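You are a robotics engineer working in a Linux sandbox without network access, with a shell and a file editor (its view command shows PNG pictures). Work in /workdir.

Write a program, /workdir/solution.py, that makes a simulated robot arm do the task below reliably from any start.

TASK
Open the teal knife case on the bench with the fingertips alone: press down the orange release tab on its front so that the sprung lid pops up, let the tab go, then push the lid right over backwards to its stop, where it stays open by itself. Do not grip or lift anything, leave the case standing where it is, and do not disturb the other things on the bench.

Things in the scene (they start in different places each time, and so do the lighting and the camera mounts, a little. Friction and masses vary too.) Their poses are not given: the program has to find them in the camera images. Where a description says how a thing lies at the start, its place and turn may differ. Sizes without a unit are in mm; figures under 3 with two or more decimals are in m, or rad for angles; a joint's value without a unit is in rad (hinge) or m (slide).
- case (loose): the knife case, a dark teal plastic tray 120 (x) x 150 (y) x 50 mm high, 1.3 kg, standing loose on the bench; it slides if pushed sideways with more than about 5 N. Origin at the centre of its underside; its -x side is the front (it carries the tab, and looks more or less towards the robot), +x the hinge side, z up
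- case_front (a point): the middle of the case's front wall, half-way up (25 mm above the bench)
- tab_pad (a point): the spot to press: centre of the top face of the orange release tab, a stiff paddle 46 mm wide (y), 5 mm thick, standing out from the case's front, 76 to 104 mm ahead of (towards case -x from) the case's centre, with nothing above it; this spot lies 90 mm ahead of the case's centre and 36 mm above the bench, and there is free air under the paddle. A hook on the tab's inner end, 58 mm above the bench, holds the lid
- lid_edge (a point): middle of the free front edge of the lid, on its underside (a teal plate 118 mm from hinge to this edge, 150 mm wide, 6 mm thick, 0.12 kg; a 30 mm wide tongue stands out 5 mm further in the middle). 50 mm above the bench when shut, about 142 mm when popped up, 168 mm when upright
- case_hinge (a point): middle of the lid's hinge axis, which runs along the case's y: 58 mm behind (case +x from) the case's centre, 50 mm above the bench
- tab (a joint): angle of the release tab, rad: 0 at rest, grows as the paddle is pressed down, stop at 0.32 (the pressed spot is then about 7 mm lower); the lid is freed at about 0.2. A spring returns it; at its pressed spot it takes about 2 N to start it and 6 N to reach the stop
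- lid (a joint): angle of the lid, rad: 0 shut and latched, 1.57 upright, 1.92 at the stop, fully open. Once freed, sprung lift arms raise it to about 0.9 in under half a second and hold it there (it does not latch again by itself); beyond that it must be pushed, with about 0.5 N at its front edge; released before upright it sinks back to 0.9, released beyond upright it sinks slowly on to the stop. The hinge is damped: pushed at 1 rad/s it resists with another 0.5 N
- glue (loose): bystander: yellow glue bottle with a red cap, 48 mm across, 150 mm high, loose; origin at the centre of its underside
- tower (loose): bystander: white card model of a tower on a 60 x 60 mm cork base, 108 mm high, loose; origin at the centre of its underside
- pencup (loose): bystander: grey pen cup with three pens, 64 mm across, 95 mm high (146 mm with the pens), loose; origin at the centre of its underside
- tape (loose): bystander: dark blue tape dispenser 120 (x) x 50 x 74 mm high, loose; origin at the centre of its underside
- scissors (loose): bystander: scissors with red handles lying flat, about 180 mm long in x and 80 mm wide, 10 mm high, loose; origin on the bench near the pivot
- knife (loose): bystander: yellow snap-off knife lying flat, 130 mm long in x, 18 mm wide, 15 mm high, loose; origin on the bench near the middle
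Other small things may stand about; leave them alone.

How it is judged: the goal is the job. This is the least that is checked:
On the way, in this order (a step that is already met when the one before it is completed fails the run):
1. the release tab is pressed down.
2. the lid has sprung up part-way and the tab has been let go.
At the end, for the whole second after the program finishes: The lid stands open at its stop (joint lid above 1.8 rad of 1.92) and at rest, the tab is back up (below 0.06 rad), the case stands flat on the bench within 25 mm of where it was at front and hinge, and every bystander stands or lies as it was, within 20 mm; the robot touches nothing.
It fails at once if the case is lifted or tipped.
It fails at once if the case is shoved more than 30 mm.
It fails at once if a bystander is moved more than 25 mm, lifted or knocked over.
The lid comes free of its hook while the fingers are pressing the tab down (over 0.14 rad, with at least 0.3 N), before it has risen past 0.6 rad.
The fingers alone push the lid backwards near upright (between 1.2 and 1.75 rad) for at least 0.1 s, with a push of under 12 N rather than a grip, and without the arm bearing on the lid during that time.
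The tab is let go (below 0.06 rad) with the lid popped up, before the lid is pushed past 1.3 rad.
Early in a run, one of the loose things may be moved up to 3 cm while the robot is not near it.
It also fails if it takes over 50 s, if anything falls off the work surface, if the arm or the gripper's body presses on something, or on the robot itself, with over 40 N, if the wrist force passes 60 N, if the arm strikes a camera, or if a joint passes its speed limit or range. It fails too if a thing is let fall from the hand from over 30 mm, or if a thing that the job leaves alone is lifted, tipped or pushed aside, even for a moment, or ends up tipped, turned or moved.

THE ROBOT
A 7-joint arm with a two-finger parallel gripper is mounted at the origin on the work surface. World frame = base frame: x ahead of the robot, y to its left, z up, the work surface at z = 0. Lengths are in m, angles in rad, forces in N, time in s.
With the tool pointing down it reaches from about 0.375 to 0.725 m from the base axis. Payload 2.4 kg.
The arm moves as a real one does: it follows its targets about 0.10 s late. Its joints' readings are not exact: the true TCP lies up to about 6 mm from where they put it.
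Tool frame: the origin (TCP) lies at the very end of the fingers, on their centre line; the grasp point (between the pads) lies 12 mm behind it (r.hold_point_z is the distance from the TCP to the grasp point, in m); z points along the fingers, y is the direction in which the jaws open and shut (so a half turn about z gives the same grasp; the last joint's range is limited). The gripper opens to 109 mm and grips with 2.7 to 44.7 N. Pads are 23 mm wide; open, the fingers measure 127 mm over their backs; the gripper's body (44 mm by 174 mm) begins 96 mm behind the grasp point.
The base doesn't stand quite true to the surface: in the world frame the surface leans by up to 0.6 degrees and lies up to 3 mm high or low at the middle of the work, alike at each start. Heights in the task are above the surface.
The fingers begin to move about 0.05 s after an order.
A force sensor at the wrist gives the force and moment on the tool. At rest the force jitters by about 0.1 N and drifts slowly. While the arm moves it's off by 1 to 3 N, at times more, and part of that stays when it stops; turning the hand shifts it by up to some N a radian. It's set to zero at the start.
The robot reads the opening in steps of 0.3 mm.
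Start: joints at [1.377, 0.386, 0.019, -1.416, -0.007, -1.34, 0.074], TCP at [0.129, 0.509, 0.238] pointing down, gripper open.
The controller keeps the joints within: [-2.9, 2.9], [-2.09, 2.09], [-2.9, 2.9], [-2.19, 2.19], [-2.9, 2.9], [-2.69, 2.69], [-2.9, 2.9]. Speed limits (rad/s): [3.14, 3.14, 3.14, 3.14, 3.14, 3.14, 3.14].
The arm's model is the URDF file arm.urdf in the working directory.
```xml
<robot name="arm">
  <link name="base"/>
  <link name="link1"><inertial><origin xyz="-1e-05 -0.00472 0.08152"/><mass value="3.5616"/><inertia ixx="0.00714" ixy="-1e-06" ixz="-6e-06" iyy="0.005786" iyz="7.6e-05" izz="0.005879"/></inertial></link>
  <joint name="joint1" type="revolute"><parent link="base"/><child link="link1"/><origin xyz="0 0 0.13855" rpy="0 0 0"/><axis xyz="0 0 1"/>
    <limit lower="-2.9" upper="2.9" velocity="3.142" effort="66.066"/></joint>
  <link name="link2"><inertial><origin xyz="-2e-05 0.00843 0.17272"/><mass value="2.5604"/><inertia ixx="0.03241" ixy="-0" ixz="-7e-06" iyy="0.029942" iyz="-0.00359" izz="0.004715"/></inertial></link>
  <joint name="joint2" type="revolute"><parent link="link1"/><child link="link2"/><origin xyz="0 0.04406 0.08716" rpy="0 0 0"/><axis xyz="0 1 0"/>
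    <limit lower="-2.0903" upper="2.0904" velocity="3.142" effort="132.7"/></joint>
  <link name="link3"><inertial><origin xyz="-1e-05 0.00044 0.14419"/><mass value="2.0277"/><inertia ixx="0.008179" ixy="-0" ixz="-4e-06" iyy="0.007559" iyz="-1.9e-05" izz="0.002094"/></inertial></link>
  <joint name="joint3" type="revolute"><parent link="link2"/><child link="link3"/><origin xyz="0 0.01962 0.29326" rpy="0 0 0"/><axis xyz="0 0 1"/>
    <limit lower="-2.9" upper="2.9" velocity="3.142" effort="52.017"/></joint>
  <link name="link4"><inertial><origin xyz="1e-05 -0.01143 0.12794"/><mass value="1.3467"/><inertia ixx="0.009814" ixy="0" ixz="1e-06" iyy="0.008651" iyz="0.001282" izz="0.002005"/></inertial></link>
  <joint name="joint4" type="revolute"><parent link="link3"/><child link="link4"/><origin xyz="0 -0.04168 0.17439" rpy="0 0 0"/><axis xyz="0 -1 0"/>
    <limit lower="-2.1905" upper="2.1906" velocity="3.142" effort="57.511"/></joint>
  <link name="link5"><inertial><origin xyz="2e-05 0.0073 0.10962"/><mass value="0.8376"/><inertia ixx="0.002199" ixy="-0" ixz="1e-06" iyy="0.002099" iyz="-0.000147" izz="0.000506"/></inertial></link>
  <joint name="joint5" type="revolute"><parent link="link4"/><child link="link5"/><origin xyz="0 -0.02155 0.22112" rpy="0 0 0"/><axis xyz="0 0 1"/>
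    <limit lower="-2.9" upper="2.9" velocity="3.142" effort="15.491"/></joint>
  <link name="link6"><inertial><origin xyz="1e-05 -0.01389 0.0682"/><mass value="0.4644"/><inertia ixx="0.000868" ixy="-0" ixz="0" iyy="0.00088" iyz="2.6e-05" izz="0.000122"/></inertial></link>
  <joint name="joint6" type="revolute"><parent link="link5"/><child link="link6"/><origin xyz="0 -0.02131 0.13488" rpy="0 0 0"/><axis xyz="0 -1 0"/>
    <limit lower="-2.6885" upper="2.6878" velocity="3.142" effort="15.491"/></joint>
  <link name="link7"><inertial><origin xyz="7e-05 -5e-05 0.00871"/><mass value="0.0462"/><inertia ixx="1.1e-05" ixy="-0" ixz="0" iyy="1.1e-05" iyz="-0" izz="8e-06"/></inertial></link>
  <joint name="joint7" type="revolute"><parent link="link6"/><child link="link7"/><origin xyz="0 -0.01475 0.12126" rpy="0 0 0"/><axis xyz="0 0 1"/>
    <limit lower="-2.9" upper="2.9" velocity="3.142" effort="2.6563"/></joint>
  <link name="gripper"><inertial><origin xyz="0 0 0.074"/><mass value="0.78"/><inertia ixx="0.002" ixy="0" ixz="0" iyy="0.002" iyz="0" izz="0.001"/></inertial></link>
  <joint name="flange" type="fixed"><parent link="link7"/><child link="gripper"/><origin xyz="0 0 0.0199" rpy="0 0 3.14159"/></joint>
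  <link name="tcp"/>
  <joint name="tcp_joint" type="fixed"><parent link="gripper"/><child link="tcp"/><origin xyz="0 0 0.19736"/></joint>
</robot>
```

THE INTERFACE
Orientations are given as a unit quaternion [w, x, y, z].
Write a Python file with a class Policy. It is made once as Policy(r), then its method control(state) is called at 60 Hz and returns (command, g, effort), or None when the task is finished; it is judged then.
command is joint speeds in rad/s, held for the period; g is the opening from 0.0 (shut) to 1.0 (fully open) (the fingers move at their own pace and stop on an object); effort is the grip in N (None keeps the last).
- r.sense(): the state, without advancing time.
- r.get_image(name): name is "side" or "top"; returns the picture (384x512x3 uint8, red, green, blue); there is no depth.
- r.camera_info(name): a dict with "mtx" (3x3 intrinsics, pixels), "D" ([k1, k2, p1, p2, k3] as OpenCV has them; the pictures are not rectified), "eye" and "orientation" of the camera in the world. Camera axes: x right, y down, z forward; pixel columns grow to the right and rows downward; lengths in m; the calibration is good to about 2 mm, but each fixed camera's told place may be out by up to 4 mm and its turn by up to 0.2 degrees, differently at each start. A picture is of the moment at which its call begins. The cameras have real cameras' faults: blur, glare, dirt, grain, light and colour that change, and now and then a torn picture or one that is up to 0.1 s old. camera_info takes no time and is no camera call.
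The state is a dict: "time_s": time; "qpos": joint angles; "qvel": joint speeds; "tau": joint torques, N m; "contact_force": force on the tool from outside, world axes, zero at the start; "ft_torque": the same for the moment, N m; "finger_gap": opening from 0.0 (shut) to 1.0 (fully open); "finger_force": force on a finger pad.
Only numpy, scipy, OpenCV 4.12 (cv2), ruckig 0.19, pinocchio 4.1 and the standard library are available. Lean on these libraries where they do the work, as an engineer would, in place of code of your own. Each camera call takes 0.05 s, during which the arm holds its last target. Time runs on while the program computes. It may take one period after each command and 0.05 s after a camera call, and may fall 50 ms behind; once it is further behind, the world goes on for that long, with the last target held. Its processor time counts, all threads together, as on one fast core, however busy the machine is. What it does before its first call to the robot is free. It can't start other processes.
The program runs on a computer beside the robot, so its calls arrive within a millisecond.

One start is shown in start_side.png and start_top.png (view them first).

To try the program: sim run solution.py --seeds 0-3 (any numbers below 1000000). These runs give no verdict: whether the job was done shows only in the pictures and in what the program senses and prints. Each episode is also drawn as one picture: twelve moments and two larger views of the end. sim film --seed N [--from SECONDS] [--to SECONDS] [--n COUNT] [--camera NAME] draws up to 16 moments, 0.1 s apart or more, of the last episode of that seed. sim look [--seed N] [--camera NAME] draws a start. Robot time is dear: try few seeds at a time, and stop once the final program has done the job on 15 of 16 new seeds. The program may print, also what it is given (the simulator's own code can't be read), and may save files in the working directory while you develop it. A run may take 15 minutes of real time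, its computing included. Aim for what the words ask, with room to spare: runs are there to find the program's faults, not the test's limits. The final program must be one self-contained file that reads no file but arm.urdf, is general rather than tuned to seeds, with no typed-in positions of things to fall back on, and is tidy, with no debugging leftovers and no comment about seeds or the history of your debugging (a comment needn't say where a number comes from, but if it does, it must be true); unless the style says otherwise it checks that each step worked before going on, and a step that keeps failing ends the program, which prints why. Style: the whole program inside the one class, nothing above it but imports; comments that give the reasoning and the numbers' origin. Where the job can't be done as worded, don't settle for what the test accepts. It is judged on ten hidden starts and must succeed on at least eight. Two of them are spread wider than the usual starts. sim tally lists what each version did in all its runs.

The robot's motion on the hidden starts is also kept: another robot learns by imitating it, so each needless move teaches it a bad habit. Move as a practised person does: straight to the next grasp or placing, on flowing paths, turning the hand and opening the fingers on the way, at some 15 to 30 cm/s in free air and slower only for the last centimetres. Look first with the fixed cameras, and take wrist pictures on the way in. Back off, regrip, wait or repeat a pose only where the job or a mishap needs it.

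View /workdir/start_side.png

View /workdir/start_top.png

```bash
cd /workdir; ls -la; cat arm.urdf | head -60; sim --help; sim run --help; sim look --help; nproc; python3 -V
```

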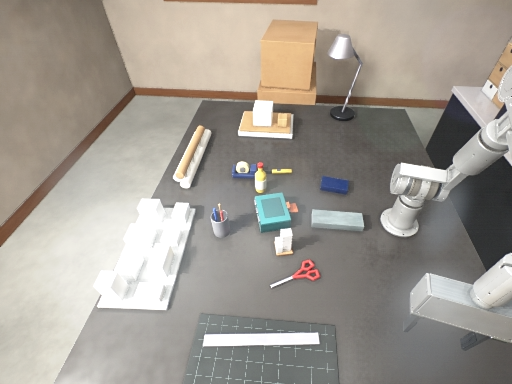

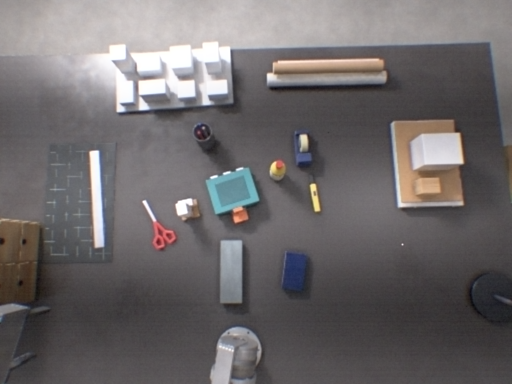

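```text
total 460
drwxr-xr-x  3 agent agent   4096 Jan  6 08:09 .
drwxr-xr-x 23 root  root    4096 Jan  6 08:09 ..
-rw-r--r--  1 agent agent   3473 Jan  1  1970 arm.urdf
drwxr-xr-x  2 agent agent   4096 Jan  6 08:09 pics
-rw-r--r--  1 agent agent 236382 Jan  1  1970 start_side.png
-rw-r--r--  1 agent agent 215943 Jan  1  1970 start_top.png
<robot name="arm">
  <link name="base"/>
  <link name="link1"><inertial><origin xyz="-1e-05 -0.00472 0.08152"/><mass value="3.5616"/><inertia ixx="0.00714" ixy="-1e-06" ixz="-6e-06" iyy="0.005786" iyz="7.6e-05" izz="0.005879"/></inertial></link>
  <joint name="joint1" type="revolute"><parent link="base"/><child link="link1"/><origin xyz="0 0 0.13855" rpy="0 0 0"/><axis xyz="0 0 1"/>
    <limit lower="-2.9" upper="2.9" velocity="3.142" effort="66.066"/></joint>
  <link name="link2"><inertial><origin xyz="-2e-05 0.00843 0.17272"/><mass value="2.5604"/><inertia ixx="0.03241" ixy="-0" ixz="-7e-06" iyy="0.029942" iyz="-0.00359" izz="0.004715"/></inertial></link>
  <joint name="joint2" type="revolute"><parent link="link1"/><child link="link2"/><origin xyz="0 0.04406 0.08716" rpy="0 0 0"/><axis xyz="0 1 0"/>
    <limit lower="-2.0903" upper="2.0904" velocity="3.142" effort="132.7"/></joint>
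  <link name="link3"><inertial><origin xyz="-1e-05 0.00044 0.14419"/><mass value="2.0277"/><inertia ixx="0.008179" ixy="-0" ixz="-4e-06" iyy="0.007559" iyz="-1.9e-05" izz="0.002094"/></inertial></link>
  <joint name="joint3" type="revolute"><parent link="link2"/><child link="link3"/><origin xyz="0 0.01962 0.29326" rpy="0 0 0"/><axis xyz="0 0 1"/>
    <limit lower="-2.9" upper="2.9" velocity="3.142" effort="52.017"/></joint>
  <link name="link4"><inertial><origin xyz="1e-05 -0.01143 0.12794"/><mass value="1.3467"/><inertia ixx="0.009814" ixy="0" ixz="1e-06" iyy="0.008651" iyz="0.001282" izz="0.002005"/></inertial></link>
  <joint name="joint4" type="revolute"><parent link="link3"/><child link="link4"/><origin xyz="0 -0.04168 0.17439" rpy="0 0 0"/><axis xyz="0 -1 0"/>
    <limit lower="-2.1905" upper="2.1906" velocity="3.142" effort="57.511"/></joint>
  <link name="link5"><inertial><origin xyz="2e-05 0.0073 0.10962"/><mass value="0.8376"/><inertia ixx="0.002199" ixy="-0" ixz="1e-06" iyy="0.002099" iyz="-0.000147" izz="0.000506"/></inertial></link>
  <joint name="joint5" type="revolute"><parent link="link4"/><child link="link5"/><origin xyz="0 -0.02155 0.22112" rpy="0 0 0"/><axis xyz="0 0 1"/>
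    <limit lower="-2.9" upper="2.9" velocity="3.142" effort="15.491"/></joint>
  <link name="link6"><inertial><origin xyz="1e-05 -0.01389 0.0682"/><mass value="0.4644"/><inertia ixx="0.000868" ixy="-0" ixz="0" iyy="0.00088" iyz="2.6e-05" izz="0.000122"/></inertial></link>
  <joint name="joint6" type="revolute"><parent link="link5"/><child link="link6"/><origin xyz="0 -0.02131 0.13488" rpy="0 0 0"/><axis xyz="0 -1 0"/>
    <limit lower="-2.6885" upper="2.6878" velocity="3.142" effort="15.491"/></joint>
  <link name="link7"><inertial><origin xyz="7e-05 -5e-05 0.00871"/><mass value="0.0462"/><inertia ixx="1.1e-05" ixy="-0" ixz="0" iyy="1.1e-05" iyz="-0" izz="8e-06"/></inertial></link>
  <joint name="joint7" type="revolute"><parent link="link6"/><child link="link7"/><origin xyz="0 -0.01475 0.12126" rpy="0 0 0"/><axis xyz="0 0 1"/>
    <limit lower="-2.9" upper="2.9" velocity="3.142" effort="2.6563"/></joint>
  <link name="gripper"><inertial><origin xyz="0 0 0.074"/><mass value="0.78"/><inertia ixx="0.002" ixy="0" ixz="0" iyy="0.002" iyz="0" izz="0.001"/></inertial></link>
  <joint name="flange" type="fixed"><parent link="link7"/><child link="gripper"/><origin xyz="0 0 0.0199" rpy="0 0 3.14159"/></joint>
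  <link name="tcp"/>
  <joint name="tcp_joint" type="fixed"><parent link="gripper"/><child link="tcp"/><origin xyz="0 0 0.19736"/></joint>
</robot>usage: sim [-h] {run,look,film,tally} ...

positional arguments:
  {run,look,film,tally}

options:
  -h, --help            show this help message and exit
usage: sim run [-h] [--seeds SEEDS] [--film] program

positional arguments:
  program

options:
  -h, --help     show this help message and exit
  --seeds SEEDS
  --film
usage: sim look [-h] [--seed SEED] [--camera CAMERA]

options:
  -h, --help       show this help message and exit
  --seed SEED
  --camera CAMERA
4
Python 3.13.15
```

```bash
cd /workdir; mkdir -p data; cat > grab.py <<'E'
import numpy as np, pickle, time, os
class Policy:
    def __init__(s, r):
        s.r=r
        print([a for a in dir(r) if not a.startswith('_')])
        d={'info':{n:r.camera_info(n) for n in('side','top')},'img':{n:[] for n in('side','top')},'st':r.sense()}
        for i in range(3):
            for n in('side','top'): d['img'][n].append(r.get_image(n))
        k=len(os.listdir('/workdir/data'))
        pickle.dump(d,open(f'/workdir/data/{k:03d}.pkl','wb'))
        print(k,d['info'],d['st'])
    def control(s,st): return None
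E
sim run grab.py --seeds 0-1; ls data pics
```

```text
seed 0: ran (1.6 s)
  peaks (forces smoothed over 0.04 s; joint_speed as a share of its limit): {'wrist_N': 0.01, 'joint_speed': 0.0}
  printed:
    ['PlanningError', 'camera_info', 'get_image', 'hold_point_z', 'sense']
    1 {'side': {'mtx': array([[277.776     ,   0.        , 269.65466667],
           [  0.        , 277.776     , 194.47066667],
           [  0.        ,   0.        ,   1.        ]]), 'D': array([0., 0., 0., 0., 0.]), 'eye': array([0.48335551, 0.74955678, 0.86204997]), 'orientation': array([ 0.00745513, -0.03802603,  0.92103433, -0.38754897])}, 'top': {'mtx': array([[350.67733333,   0.        , 255.5       ],
           [  0.        , 350.67733333, 191.5       ],
           [  0.        ,   0.        ,   1.        ]]), 'D': array([-0.05,  0.06,  0.  ,  0.  ,  0.  ]), 'eye': array([ 0.33452751, -0.05928394,  1.18785601]), 'orientation': array([ 0.05884179, -0.70256655,  0.70637447, -0.06303175])}} {'time_s': 0.0, 'qpos': array([ 1.37680468,  0.38572531,  0.02202324, -1.4192676 , -0.00476091,
           -1.33783653,  0.07575361]), 'qvel': array([-1.07676055e-03, -7.61138448e-04, -8.26107074e-04,  7.87541415e-05,
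            2.30193321e-04,  1.62617985e-03,  2.30852829e-04]), 'tau': array([-8.37766517e-02, -2.41000406e+01, -9.89083612e-01,  8.47782010e+00,
           -3.59222417e-01, -1.22471758e-02,  5.51546582e-02]), 'contact_force': array([0., 0., 0.]), 'ft_torque': array([-0.00448466, -0.00290085, -0.00674564]), 'finger_force': 0.0, 'finger_gap': 1.0006060606060605}
seed 1: ran (1.6 s)
  peaks (forces smoothed over 0.04 s; joint_speed as a share of its limit): {'wrist_N': 0.01, 'joint_speed': 0.0}
  printed:
    ['PlanningError', 'camera_info', 'get_image', 'hold_point_z', 'sense']
    0 {'side': {'mtx': array([[277.776     ,   0.        , 269.65466667],
           [  0.        , 277.776     , 194.47066667],
           [  0.        ,   0.        ,   1.        ]]), 'D': array([0., 0., 0., 0., 0.]), 'eye': array([0.4828889 , 0.76414334, 0.87617755]), 'orientation': array([ 0.01472786, -0.01676317,  0.92317456, -0.38373274])}, 'top': {'mtx': array([[350.67733333,   0.        , 255.5       ],
           [  0.        , 350.67733333, 191.5       ],
           [  0.        ,   0.        ,   1.        ]]), 'D': array([-0.05,  0.06,  0.  ,  0.  ,  0.  ]), 'eye': array([ 0.31953102, -0.04938678,  1.2104926 ]), 'orientation': array([ 0.06307284, -0.69717668,  0.71118592, -0.06466123])}} {'time_s': 0.0, 'qpos': array([ 1.37682101,  0.38574028,  0.02200047, -1.41928385, -0.00475629,
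           -1.33779333,  0.07572133]), 'qvel': array([-0.00092407, -0.00037335,  0.00116608,  0.00098208,  0.00036127,
            0.00083358,  0.00053001]), 'tau': array([-7.57318558e-02, -2.40401797e+01, -9.60306285e-01,  8.54907783e+00,
           -3.05899068e-01,  1.07436118e-02,  5.42173972e-02]), 'contact_force': array([0., 0., 0.]), 'ft_torque': array([ 0.00665667, -0.01523015,  0.00450599]), 'finger_force': 0.0, 'finger_gap': 1.0006060606060605}
2 run
data:
000.pkl
001.pkl

pics:
```

```bash
cd /workdir; mv data/001.pkl data/s0.pkl; mv data/000.pkl data/s1.pkl
sed -i "s|k=len(os.listdir('/workdir/data'))|k='%.5f'%d['info']['top']['eye'][0]|; s|{k:03d}|e{k}|; s|print(k,d\['info'\],d\['st'\])|print(k)|; /dir(r)/d" grab.py
sim run grab.py --seeds 2-15 > g.log; python3 - <<'E'
import re,os
t=open('g.log').read()
for s,k in re.findall(r'seed (\d+):.*?printed:\s+(\S+)',t,re.S): os.rename(f'data/e{k}.pkl',f'data/s{s}.pkl')
E
ls data pics; sim look --seed 0; sim look --seed 0 --camera foo
cat > mont.py <<'E'
import pickle,cv2,numpy as np
from scipy.spatial.transform import Rotation as R
for n in('top','side'):
    T=[]
    for s in range(16):
        d=pickle.load(open(f'data/s{s}.pkl','rb'));im=d['img'][n][0]
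        c=im[110:310,140:340] if n=='top' else im[140:290,200:350]
        T.append(cv2.resize(c,(400,400),interpolation=cv2.INTER_CUBIC))
    cv2.imwrite(f'm_{n}.png',np.vstack([np.hstack(T[i:i+4]) for i in range(0,16,4)])[...,::-1])
E
python3 mont.py
```

View /workdir/m_top.png

View /workdir/m_side.png

```text
data:
s0.pkl
s1.pkl
s10.pkl
s11.pkl
s12.pkl
s13.pkl
s14.pkl
s15.pkl
s2.pkl
s3.pkl
s4.pkl
s5.pkl
s6.pkl
s7.pkl
s8.pkl
s9.pkl

pics:
picture: /workdir/pics/look_1.png
refused: cameras: side, top
```

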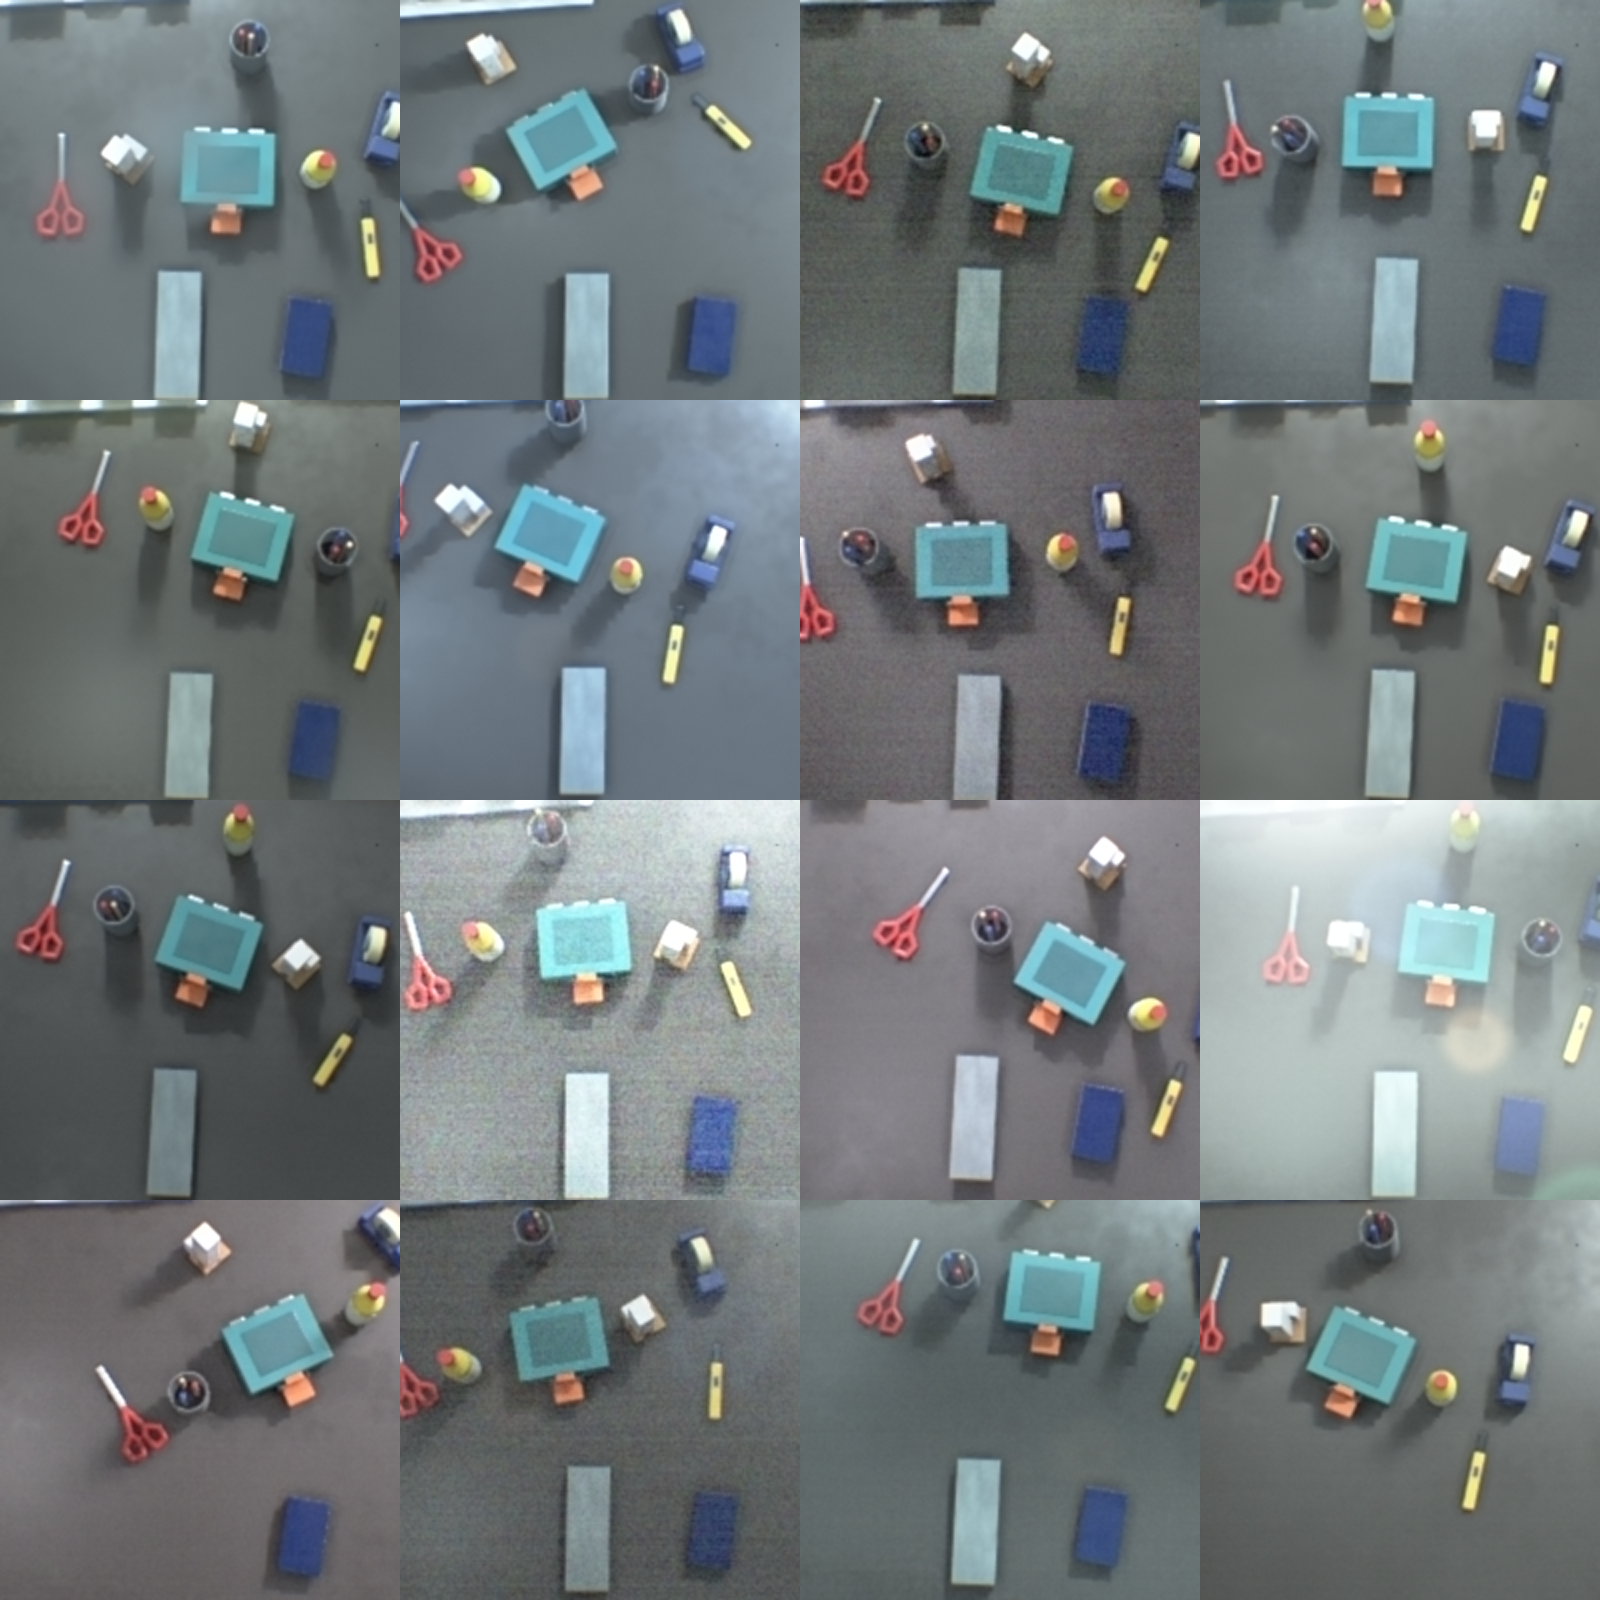

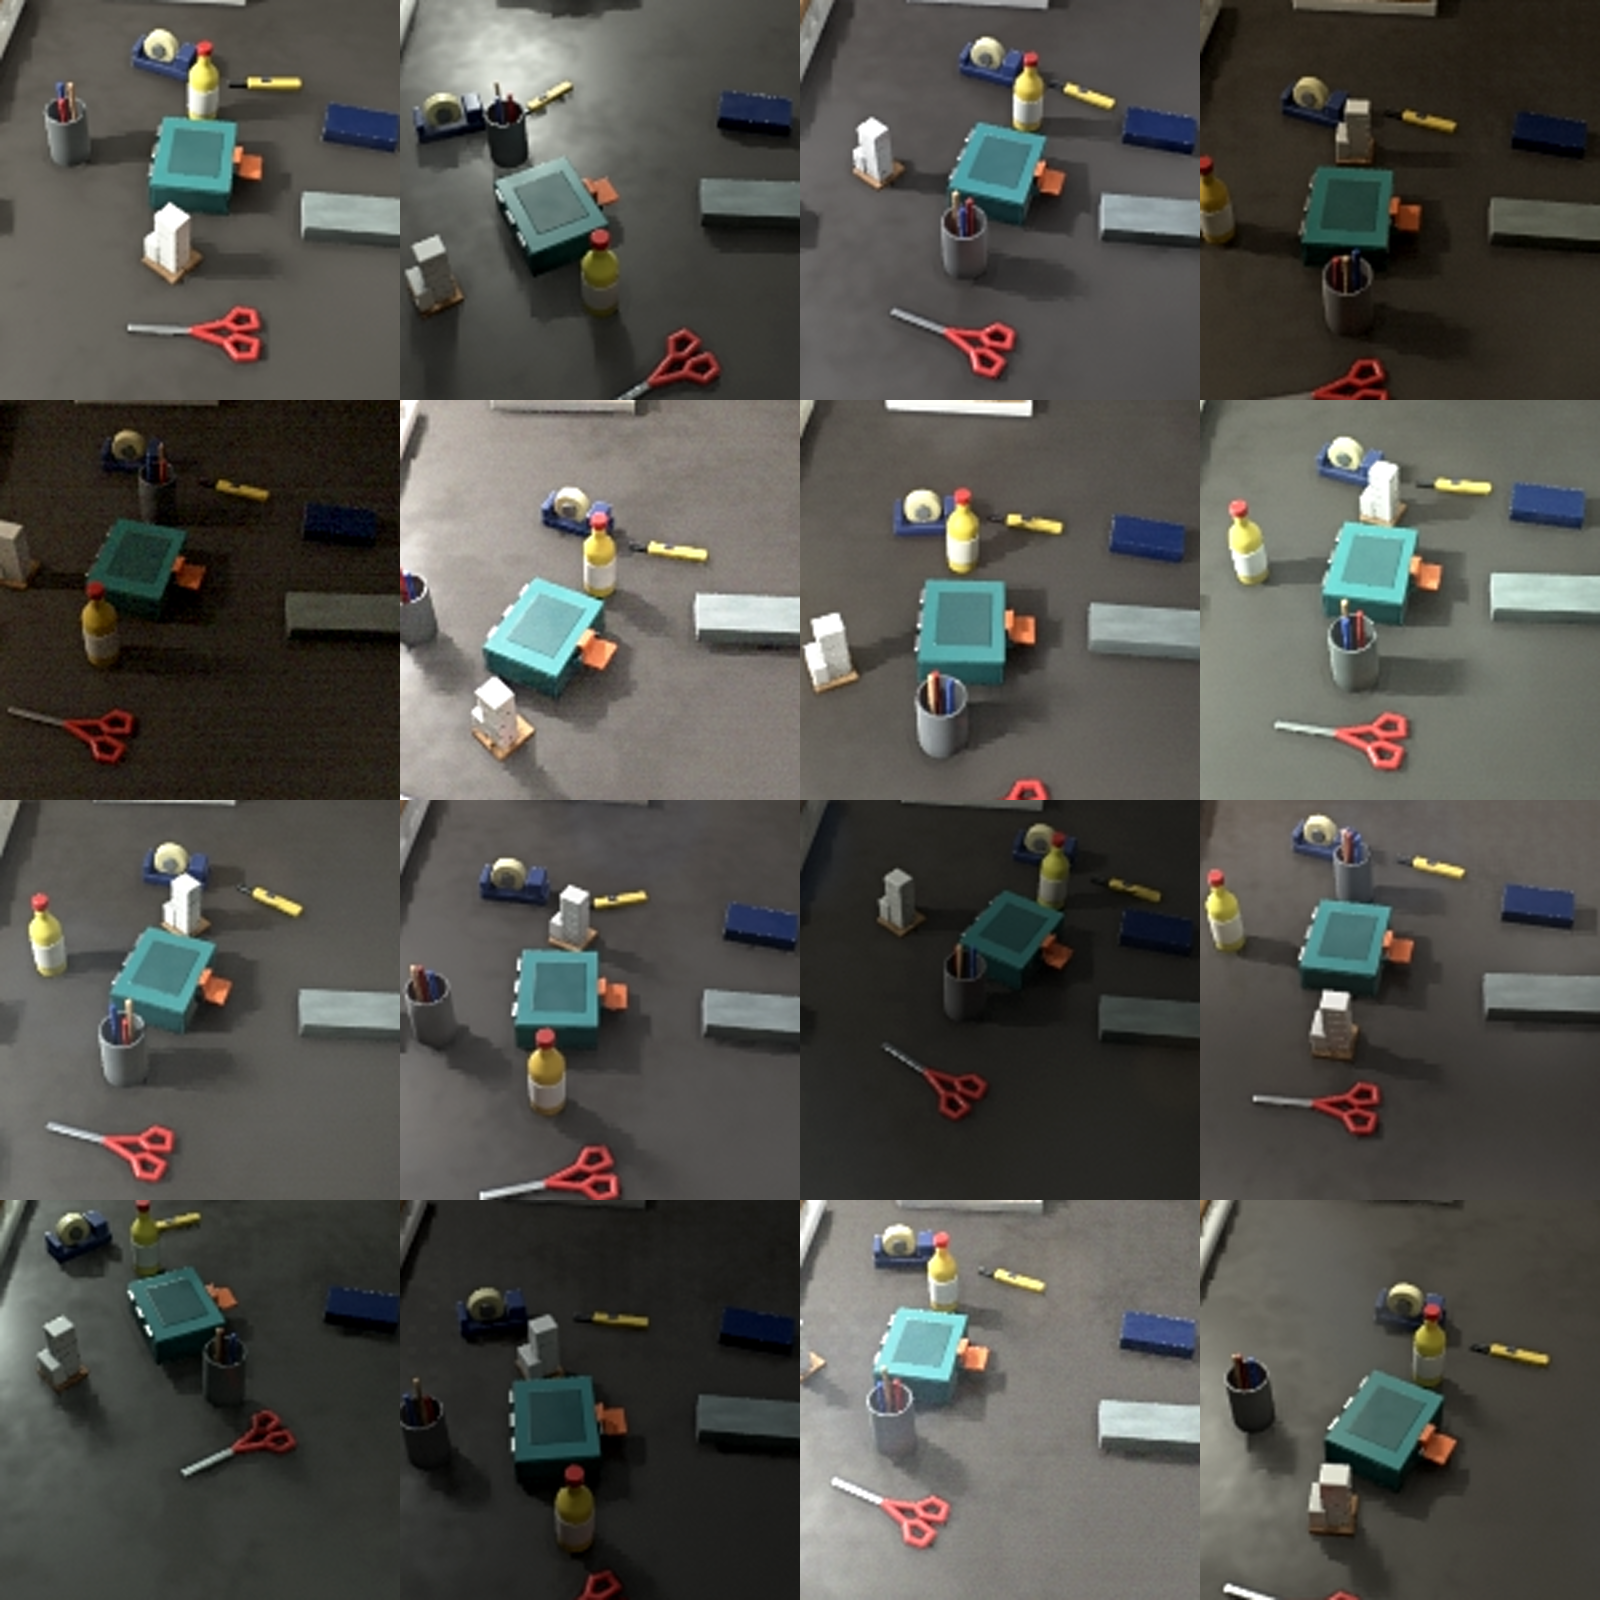

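```bash
cd /workdir; cat > v1.py <<'E'
import pickle,cv2,numpy as np
from scipy.spatial.transform import Rotation as R
T=[]
for s in (0,1,4,5,9,10,11,12):
  row=[]
  for n in('top','side'):
    d=pickle.load(open(f'data/s{s}.pkl','rb'));im=d['img'][n][0].astype(np.float32)
    f=im[...,1]-im[...,0]-0.5*abs(im[...,2]-im[...,1])
    g=cv2.blur(f,(21,21)); y,x=np.unravel_index(g.argmax(),g.shape)
    c=im[y-36:y+36,x-36:x+36]; ff=(c[...,1]-c[...,0]); 
    ff=np.dstack([(ff-ff.min())/(ff.max()-ff.min())*255]*3)
    for k in (c,ff): row.append(cv2.resize(k,(216,216),interpolation=cv2.INTER_NEAREST))
  T.append(np.hstack(row))
cv2.imwrite('m.png',np.vstack([np.hstack(T[i:i+2]) for i in range(0,8,2)])[...,::-1].astype(np.uint8))
E
python3 v1.py
```

View /workdir/m.png

View /workdir/pics/look_1.png

```text
Traceback (most recent call last):
  File "/workdir/v1.py", line 11, in <module>
    ff=np.dstack([(ff-ff.min())/(ff.max()-ff.min())*255]*3)
                      ~~~~~~^^
ValueError: zero-size array to reduction operation minimum which has no identity
```

```text
The path /workdir/m.png does not exist. Please provide a valid path.
```

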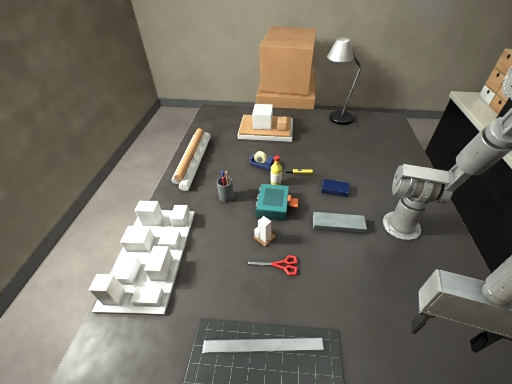

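```bash
cd /workdir; sed -i 's|g=cv2.blur(f,(21,21));|g=cv2.blur(f,(21,21))-cv2.blur(f,(71,71)); g[:90]=g[300:]=0; g[:,:120]=g[:,400:]=0;|' v1.py; python3 v1.py
```

View /workdir/m.png

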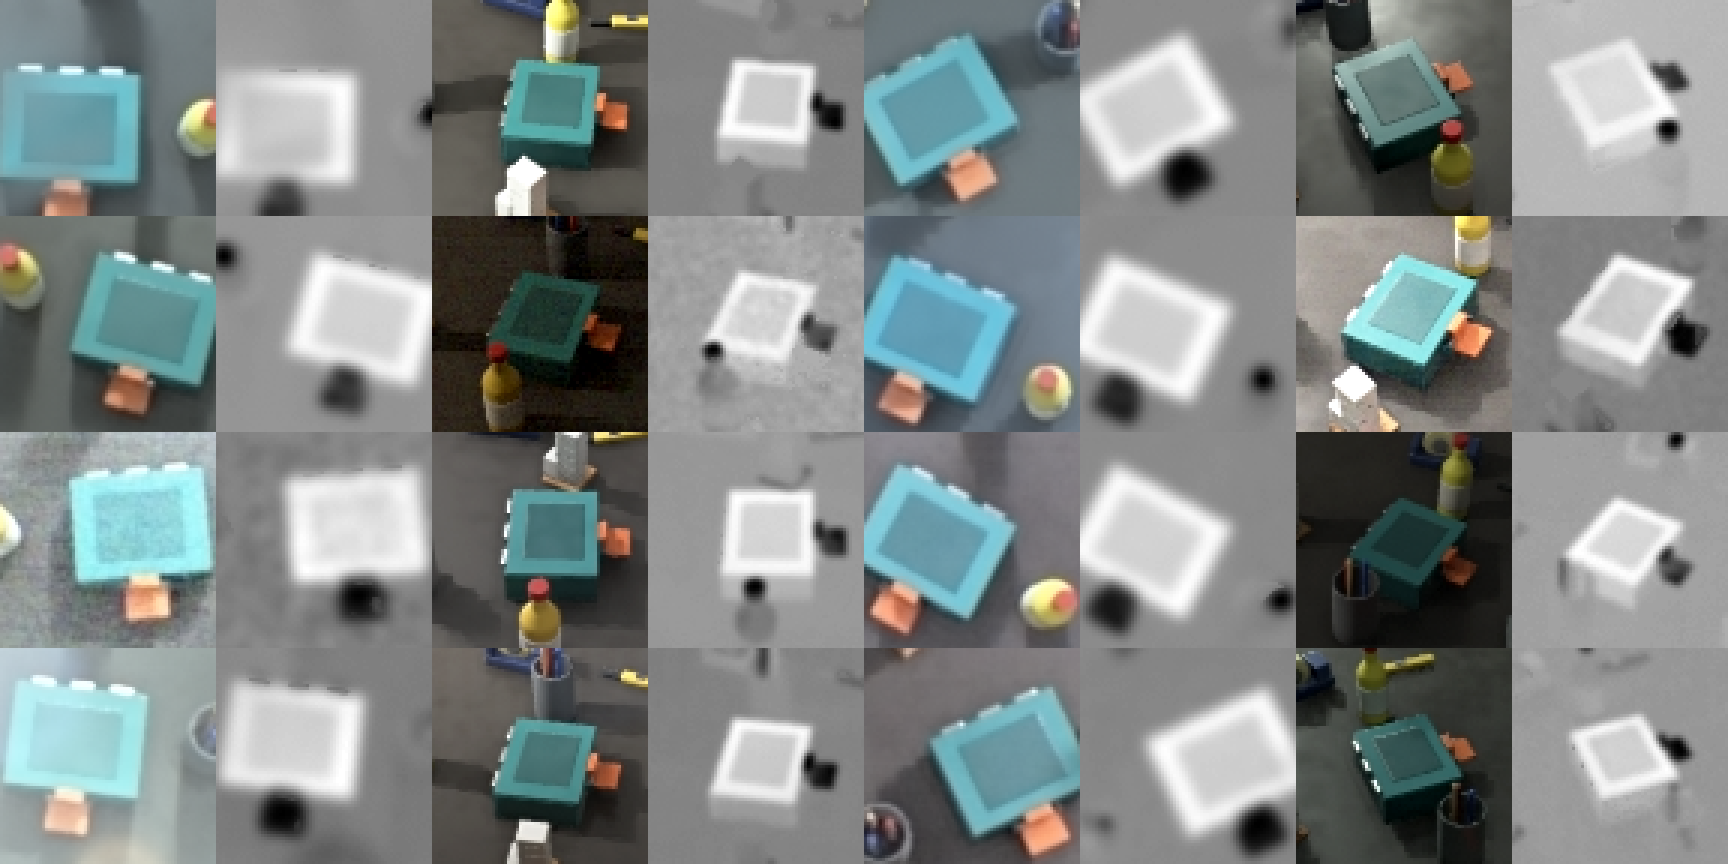

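```bash
cd /workdir; cat > vis.py <<'E'
import pickle,cv2,numpy as np,time
from scipy.spatial.transform import Rotation
cv2.setNumThreads(1)
class V:
    def __init__(s,info): s.cams=info
    def project(s,cam,pts):
        c=s.cams[cam]
        R=Rotation.from_quat(np.roll(c['orientation'],-1)).as_matrix()
        p=(pts-c['eye'])@R
        u=p[...,:2]/p[...,2:]
        r2=(u**2).sum(-1,keepdims=True)
        k1,k2,_,_,k3=c['D']
        u=u*(1+r2*(k1+r2*(k2+r2*k3)))
        return u*np.diag(c['mtx'])[:2]+c['mtx'][:2,2]
    def world(s,pose,pts):
        c,n=np.cos(pose[2]),np.sin(pose[2])
        return np.asarray(pts)@np.array([[c,n,0],[-n,c,0],[0,0,1]])+[pose[0],pose[1],0]
    def rect(s,x0,x1,w,z): return np.array([[x0,-w,z],[x1,-w,z],[x1,w,z],[x0,w,z]])
    def coarse(s,cam,f):
        xs=np.arange(.25,.95,.005);ys=np.arange(-.45,.45,.005)
        g=np.stack(np.meshgrid(xs,ys,[.056],indexing='ij'),-1)[:,:,0]
        o=cv2.remap(f,s.project(cam,g).astype(np.float32),None,cv2.INTER_LINEAR,borderMode=cv2.BORDER_REPLICATE)
        a=np.arange(-24,25)*.005;X,Y=np.meshgrid(a,a,indexing='ij');best=(-1,)
        for yaw in np.arange(-1.5,1.51,.15):
            x=X*np.cos(yaw)+Y*np.sin(yaw);y=-X*np.sin(yaw)+Y*np.cos(yaw)
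            t=((abs(x)<.06)&(abs(y)<.075))*1.-((abs(x+.082)<.022)&(abs(y)<.023))
            m=cv2.matchTemplate(o,t.astype(np.float32),cv2.TM_CCOEFF_NORMED)
            _,v,_,(j,i)=cv2.minMaxLoc(m)
            if v>best[0]:best=(v,np.array([xs[i+24],ys[j+24],yaw]))
        return best
    def cover(s,cam,pts,px):
        h=cv2.convexHull(s.project(cam,pts).astype(np.float32))[:,0]
        e=np.roll(h,-1,0)-h
        n=np.c_[-e[:,1],e[:,0]]/np.linalg.norm(e,axis=1)[:,None]
        d=n@px-(n*h).sum(1)[:,None]
        return (0.5+0.5*np.tanh(d/s.blur[cam])).prod(0)
    blur={'top':2.0,'side':1.0}
    def layers(s,cam,pose,px):
        P=[np.r_[s.rect(-.06,.06,.075,0),s.rect(-.06,.06,.075,.056)],s.rect(-.104,-.070,.023,.036),s.rect(-.06,.058,.075,.056),s.rect(-.041,.039,.053,.056),np.r_[s.rect(-.072,-.066,.018,.036),s.rect(-.072,-.060,.018,.06)]]
        A=np.ones((len(P)+1,px.shape[1]),np.float32)
        for k,p in enumerate(P):
            c=s.cover(cam,s.world(pose,p),px);A[:k+1]*=1-c;A[k+1]=c
        return A
    def fit(s,cam,f,pose):
        u=s.project(cam,s.world(pose,np.r_[s.rect(-.104,.06,.075,0),s.rect(-.104,.06,.075,.056)]))
        lo=(u.min(0)-5).astype(int);hi=(u.max(0)+6).astype(int)
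        px=np.mgrid[lo[0]:hi[0],lo[1]:hi[1]].reshape(2,-1);b=f[px[1],px[0]];px=px.astype(np.float32)
        w=np.ones(len(b));st=np.array([.001,.001,.01]);pose=pose.copy()
        for it in range(6):
            A=s.layers(cam,pose,px)
            lv=np.linalg.solve((A*w)@A.T+1e-3*np.eye(len(A)),(A*w)@b);m=lv@A;r=b-m
            J=np.array([lv@s.layers(cam,pose+d,px)-m for d in np.diag(st)])
            w=1/(1+(r/(.25*abs(lv[3]-lv[0])))**2)
            J=np.r_[J,A];pose+=np.linalg.solve((J*w)@J.T+1e-3*np.eye(len(J)),(J*w)@r)[:3]*st
        s.dbg=np.vstack([k.reshape(hi-lo).T for k in (b,m,r+lv[0])])
        return pose,lv,np.sqrt((r**2).mean())/abs(lv[3]-lv[0])
if __name__=='__main__':
  np.set_printoptions(precision=3,suppress=True,linewidth=200);T=[];D=[]
  for k in range(16):
    d=pickle.load(open(f'data/s{k}.pkl','rb'));v=V(d['info']);P={}
    for n in('top','side'):
      P[n]=[]
      for im in d['img'][n]:
        f=im[...,1].astype(np.float32)-im[...,0];t=time.time()
        sc,p=v.coarse(n,f);t1=time.time();p,lv,r=v.fit(n,f,p);P[n].append(p)
      print(k,n,round(sc,2),p,np.std(P[n],0)*1e3,lv.round(),round(r,2),'%.3f %.3f'%(t1-t,time.time()-t1))
      T.append(cv2.resize(cv2.normalize(v.dbg,None,0,255,cv2.NORM_MINMAX),(200,600),interpolation=0))
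    D.append((np.mean(P['top'],0)-np.mean(P['side'],0))*1e3)
  print(np.array(D).round(1),np.mean(D,0),np.std(D,0))
  cv2.imwrite('m.png',np.vstack([np.hstack(T[:8]),np.hstack(T[8:16])]).astype(np.uint8))
E
OMP_NUM_THREADS=1 python3 vis.py
```

View /workdir/m.png

```text
0 top 0.9 [ 0.526 -0.061 -0.046] [0.036 0.014 0.167] [ 10.  25. -60.  68.  48. -44.] 0.13 0.009 0.011
0 side 0.88 [ 0.52  -0.06  -0.037] [0.004 0.006 0.077] [ -3.  29. -96.  86.  53. -93.] 0.06 0.009 0.011
1 top 0.93 [0.577 0.064 0.473] [0.006 0.002 0.199] [ 11.  25. -78.  79.  56. -75.] 0.05 0.010 0.013
1 side 0.75 [0.579 0.058 0.495] [0.024 0.007 0.414] [  1.  12. -79.  36.  23. -50.] 0.31 0.009 0.012
2 top 0.92 [ 0.523 -0.048 -0.206] [0.057 0.058 1.953] [  5.  13. -71.  76.  50. -67.] 0.05 0.008 0.011
2 side 0.89 [ 0.525 -0.045 -0.204] [0.007 0.002 0.018] [ -3.  16. -89.  82.  50. -87.] 0.08 0.008 0.011
3 top 0.93 [0.566 0.035 0.001] [0.018 0.011 0.306] [ 10.  19. -68.  87.  58. -64.] 0.05 0.009 0.011
3 side 0.89 [0.565 0.035 0.008] [0.014 0.023 0.242] [ -6.   4. -64.  48.  28. -74.] 0.11 0.008 0.011
4 top 0.93 [ 0.582 -0.066 -0.255] [0.109 0.024 0.081] [  6.  13. -71.  78.  50. -73.] 0.04 0.008 0.012
4 side 0.82 [ 0.585 -0.063 -0.249] [0.016 0.134 1.265] [ -7.   5. -59.  39.  23. -67.] 0.23 0.008 0.013
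5 top 0.92 [ 0.578  0.072 -0.417] [0.003 0.    0.098] [ 12.  27. -69.  90.  61. -60.] 0.05 0.009 0.015
5 side 0.89 [ 0.578  0.072 -0.404] [0.016 0.017 0.43 ] [  -6.   26. -104.   85.   53.  -79.] 0.07 0.009 0.012
6 top 0.91 [0.54  0.049 0.04 ] [0.06  0.11  2.195] [ -2.   7. -85.  61.  39. -78.] 0.06 0.009 0.014
6 side 0.86 [0.543 0.05  0.039] [0.044 0.04  0.439] [ -4.  43. -98.  91.  53. -79.] 0.11 0.008 0.011
7 top 0.93 [ 0.534 -0.017 -0.136] [0.024 0.003 0.098] [  4.  15. -79.  78.  53. -72.] 0.04 0.008 0.012
7 side 0.9 [ 0.538 -0.016 -0.127] [0.012 0.054 0.061] [  3.  31. -92. 104.  66. -64.] 0.1 0.009 0.012
8 top 0.93 [ 0.567 -0.034 -0.311] [0.123 0.021 0.272] [  3.  15. -67.  61.  40. -67.] 0.04 0.009 0.012
8 side 0.88 [ 0.564 -0.038 -0.301] [0.01  0.003 0.194] [ -1.  27. -91.  79.  50. -88.] 0.1 0.009 0.011
9 top 0.92 [0.583 0.021 0.059] [0.194 0.188 1.793] [  8.  26. -76.  84.  68. -67.] 0.07 0.009 0.013
9 side 0.85 [0.58  0.026 0.078] [0.005 0.026 0.096] [ -3.  13. -86.  68.  43. -80.] 0.19 0.009 0.011
10 top 0.93 [ 0.498 -0.134 -0.468] [0.006 0.065 0.792] [ -2.  13. -92.  75.  49. -87.] 0.05 0.009 0.013
10 side 0.87 [ 0.497 -0.129 -0.465] [0.019 0.041 0.76 ] [ -1.  10. -51.  42.  26. -50.] 0.08 0.008 0.011
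11 top 0.92 [ 0.564 -0.071 -0.132] [0.614 0.287 2.341] [ 10.   6. -55.  64.  50. -55.] 0.11 0.008 0.012
11 side 0.9 [ 0.574 -0.074 -0.13 ] [0.012 0.237 0.571] [ -3.  15. -91.  75.  45. -86.] 0.05 0.009 0.011
12 top 0.93 [ 0.567 -0.139  0.444] [0.021 0.007 0.117] [ -4.  15. -96.  69.  44. -86.] 0.05 0.008 0.013
12 side 0.86 [ 0.568 -0.143  0.451] [0.068 0.078 0.184] [  4.  17. -87.  60.  37. -47.] 0.08 0.009 0.016
13 top 0.92 [0.57  0.067 0.169] [0.154 0.117 2.165] [  3.  12. -75.  60.  38. -64.] 0.06 0.009 0.012
13 side 0.86 [0.565 0.065 0.178] [0.001 0.014 0.088] [ -0.   4. -57.  42.  25. -47.] 0.21 0.009 0.013
14 top 0.93 [ 0.635 -0.095 -0.098] [0.373 0.03  1.45 ] [ 12.  21. -75.  90.  61. -65.] 0.05 0.008 0.012
14 side 0.9 [ 0.639 -0.101 -0.103] [0.025 0.051 0.671] [ -1.  15. -92.  88.  56. -59.] 0.09 0.009 0.012
15 top 0.91 [ 0.532  0.077 -0.385] [0.038 0.039 0.249] [  4.  21. -78.  70.  45. -67.] 0.07 0.009 0.014
15 side 0.88 [ 0.53   0.077 -0.379] [0.006 0.023 0.303] [ -2.  15. -83.  54.  32. -74.] 0.07 0.008 0.012
[[  6.2  -1.   -9.7]
 [ -1.4   6.3 -21.6]
 [ -1.7  -3.6  -1. ]
 [  1.    0.4  -7.5]
 [ -3.2  -2.7  -5.8]
 [ -0.5  -0.  -12.3]
 [ -2.1  -0.9  -2. ]
 [ -3.5  -0.7  -9.3]
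 [  2.5   4.6  -9.4]
 [  3.1  -5.4 -20.2]
 [  0.8  -5.2  -3.2]
 [ -8.7   3.5  -1.1]
 [ -1.9   3.6  -6.9]
 [  5.1   2.3 -11.5]
 [ -2.9   5.8   6.7]
 [  2.8  -0.   -6.3]] [-0.276  0.435 -7.575] [3.616 3.532 6.843]
```

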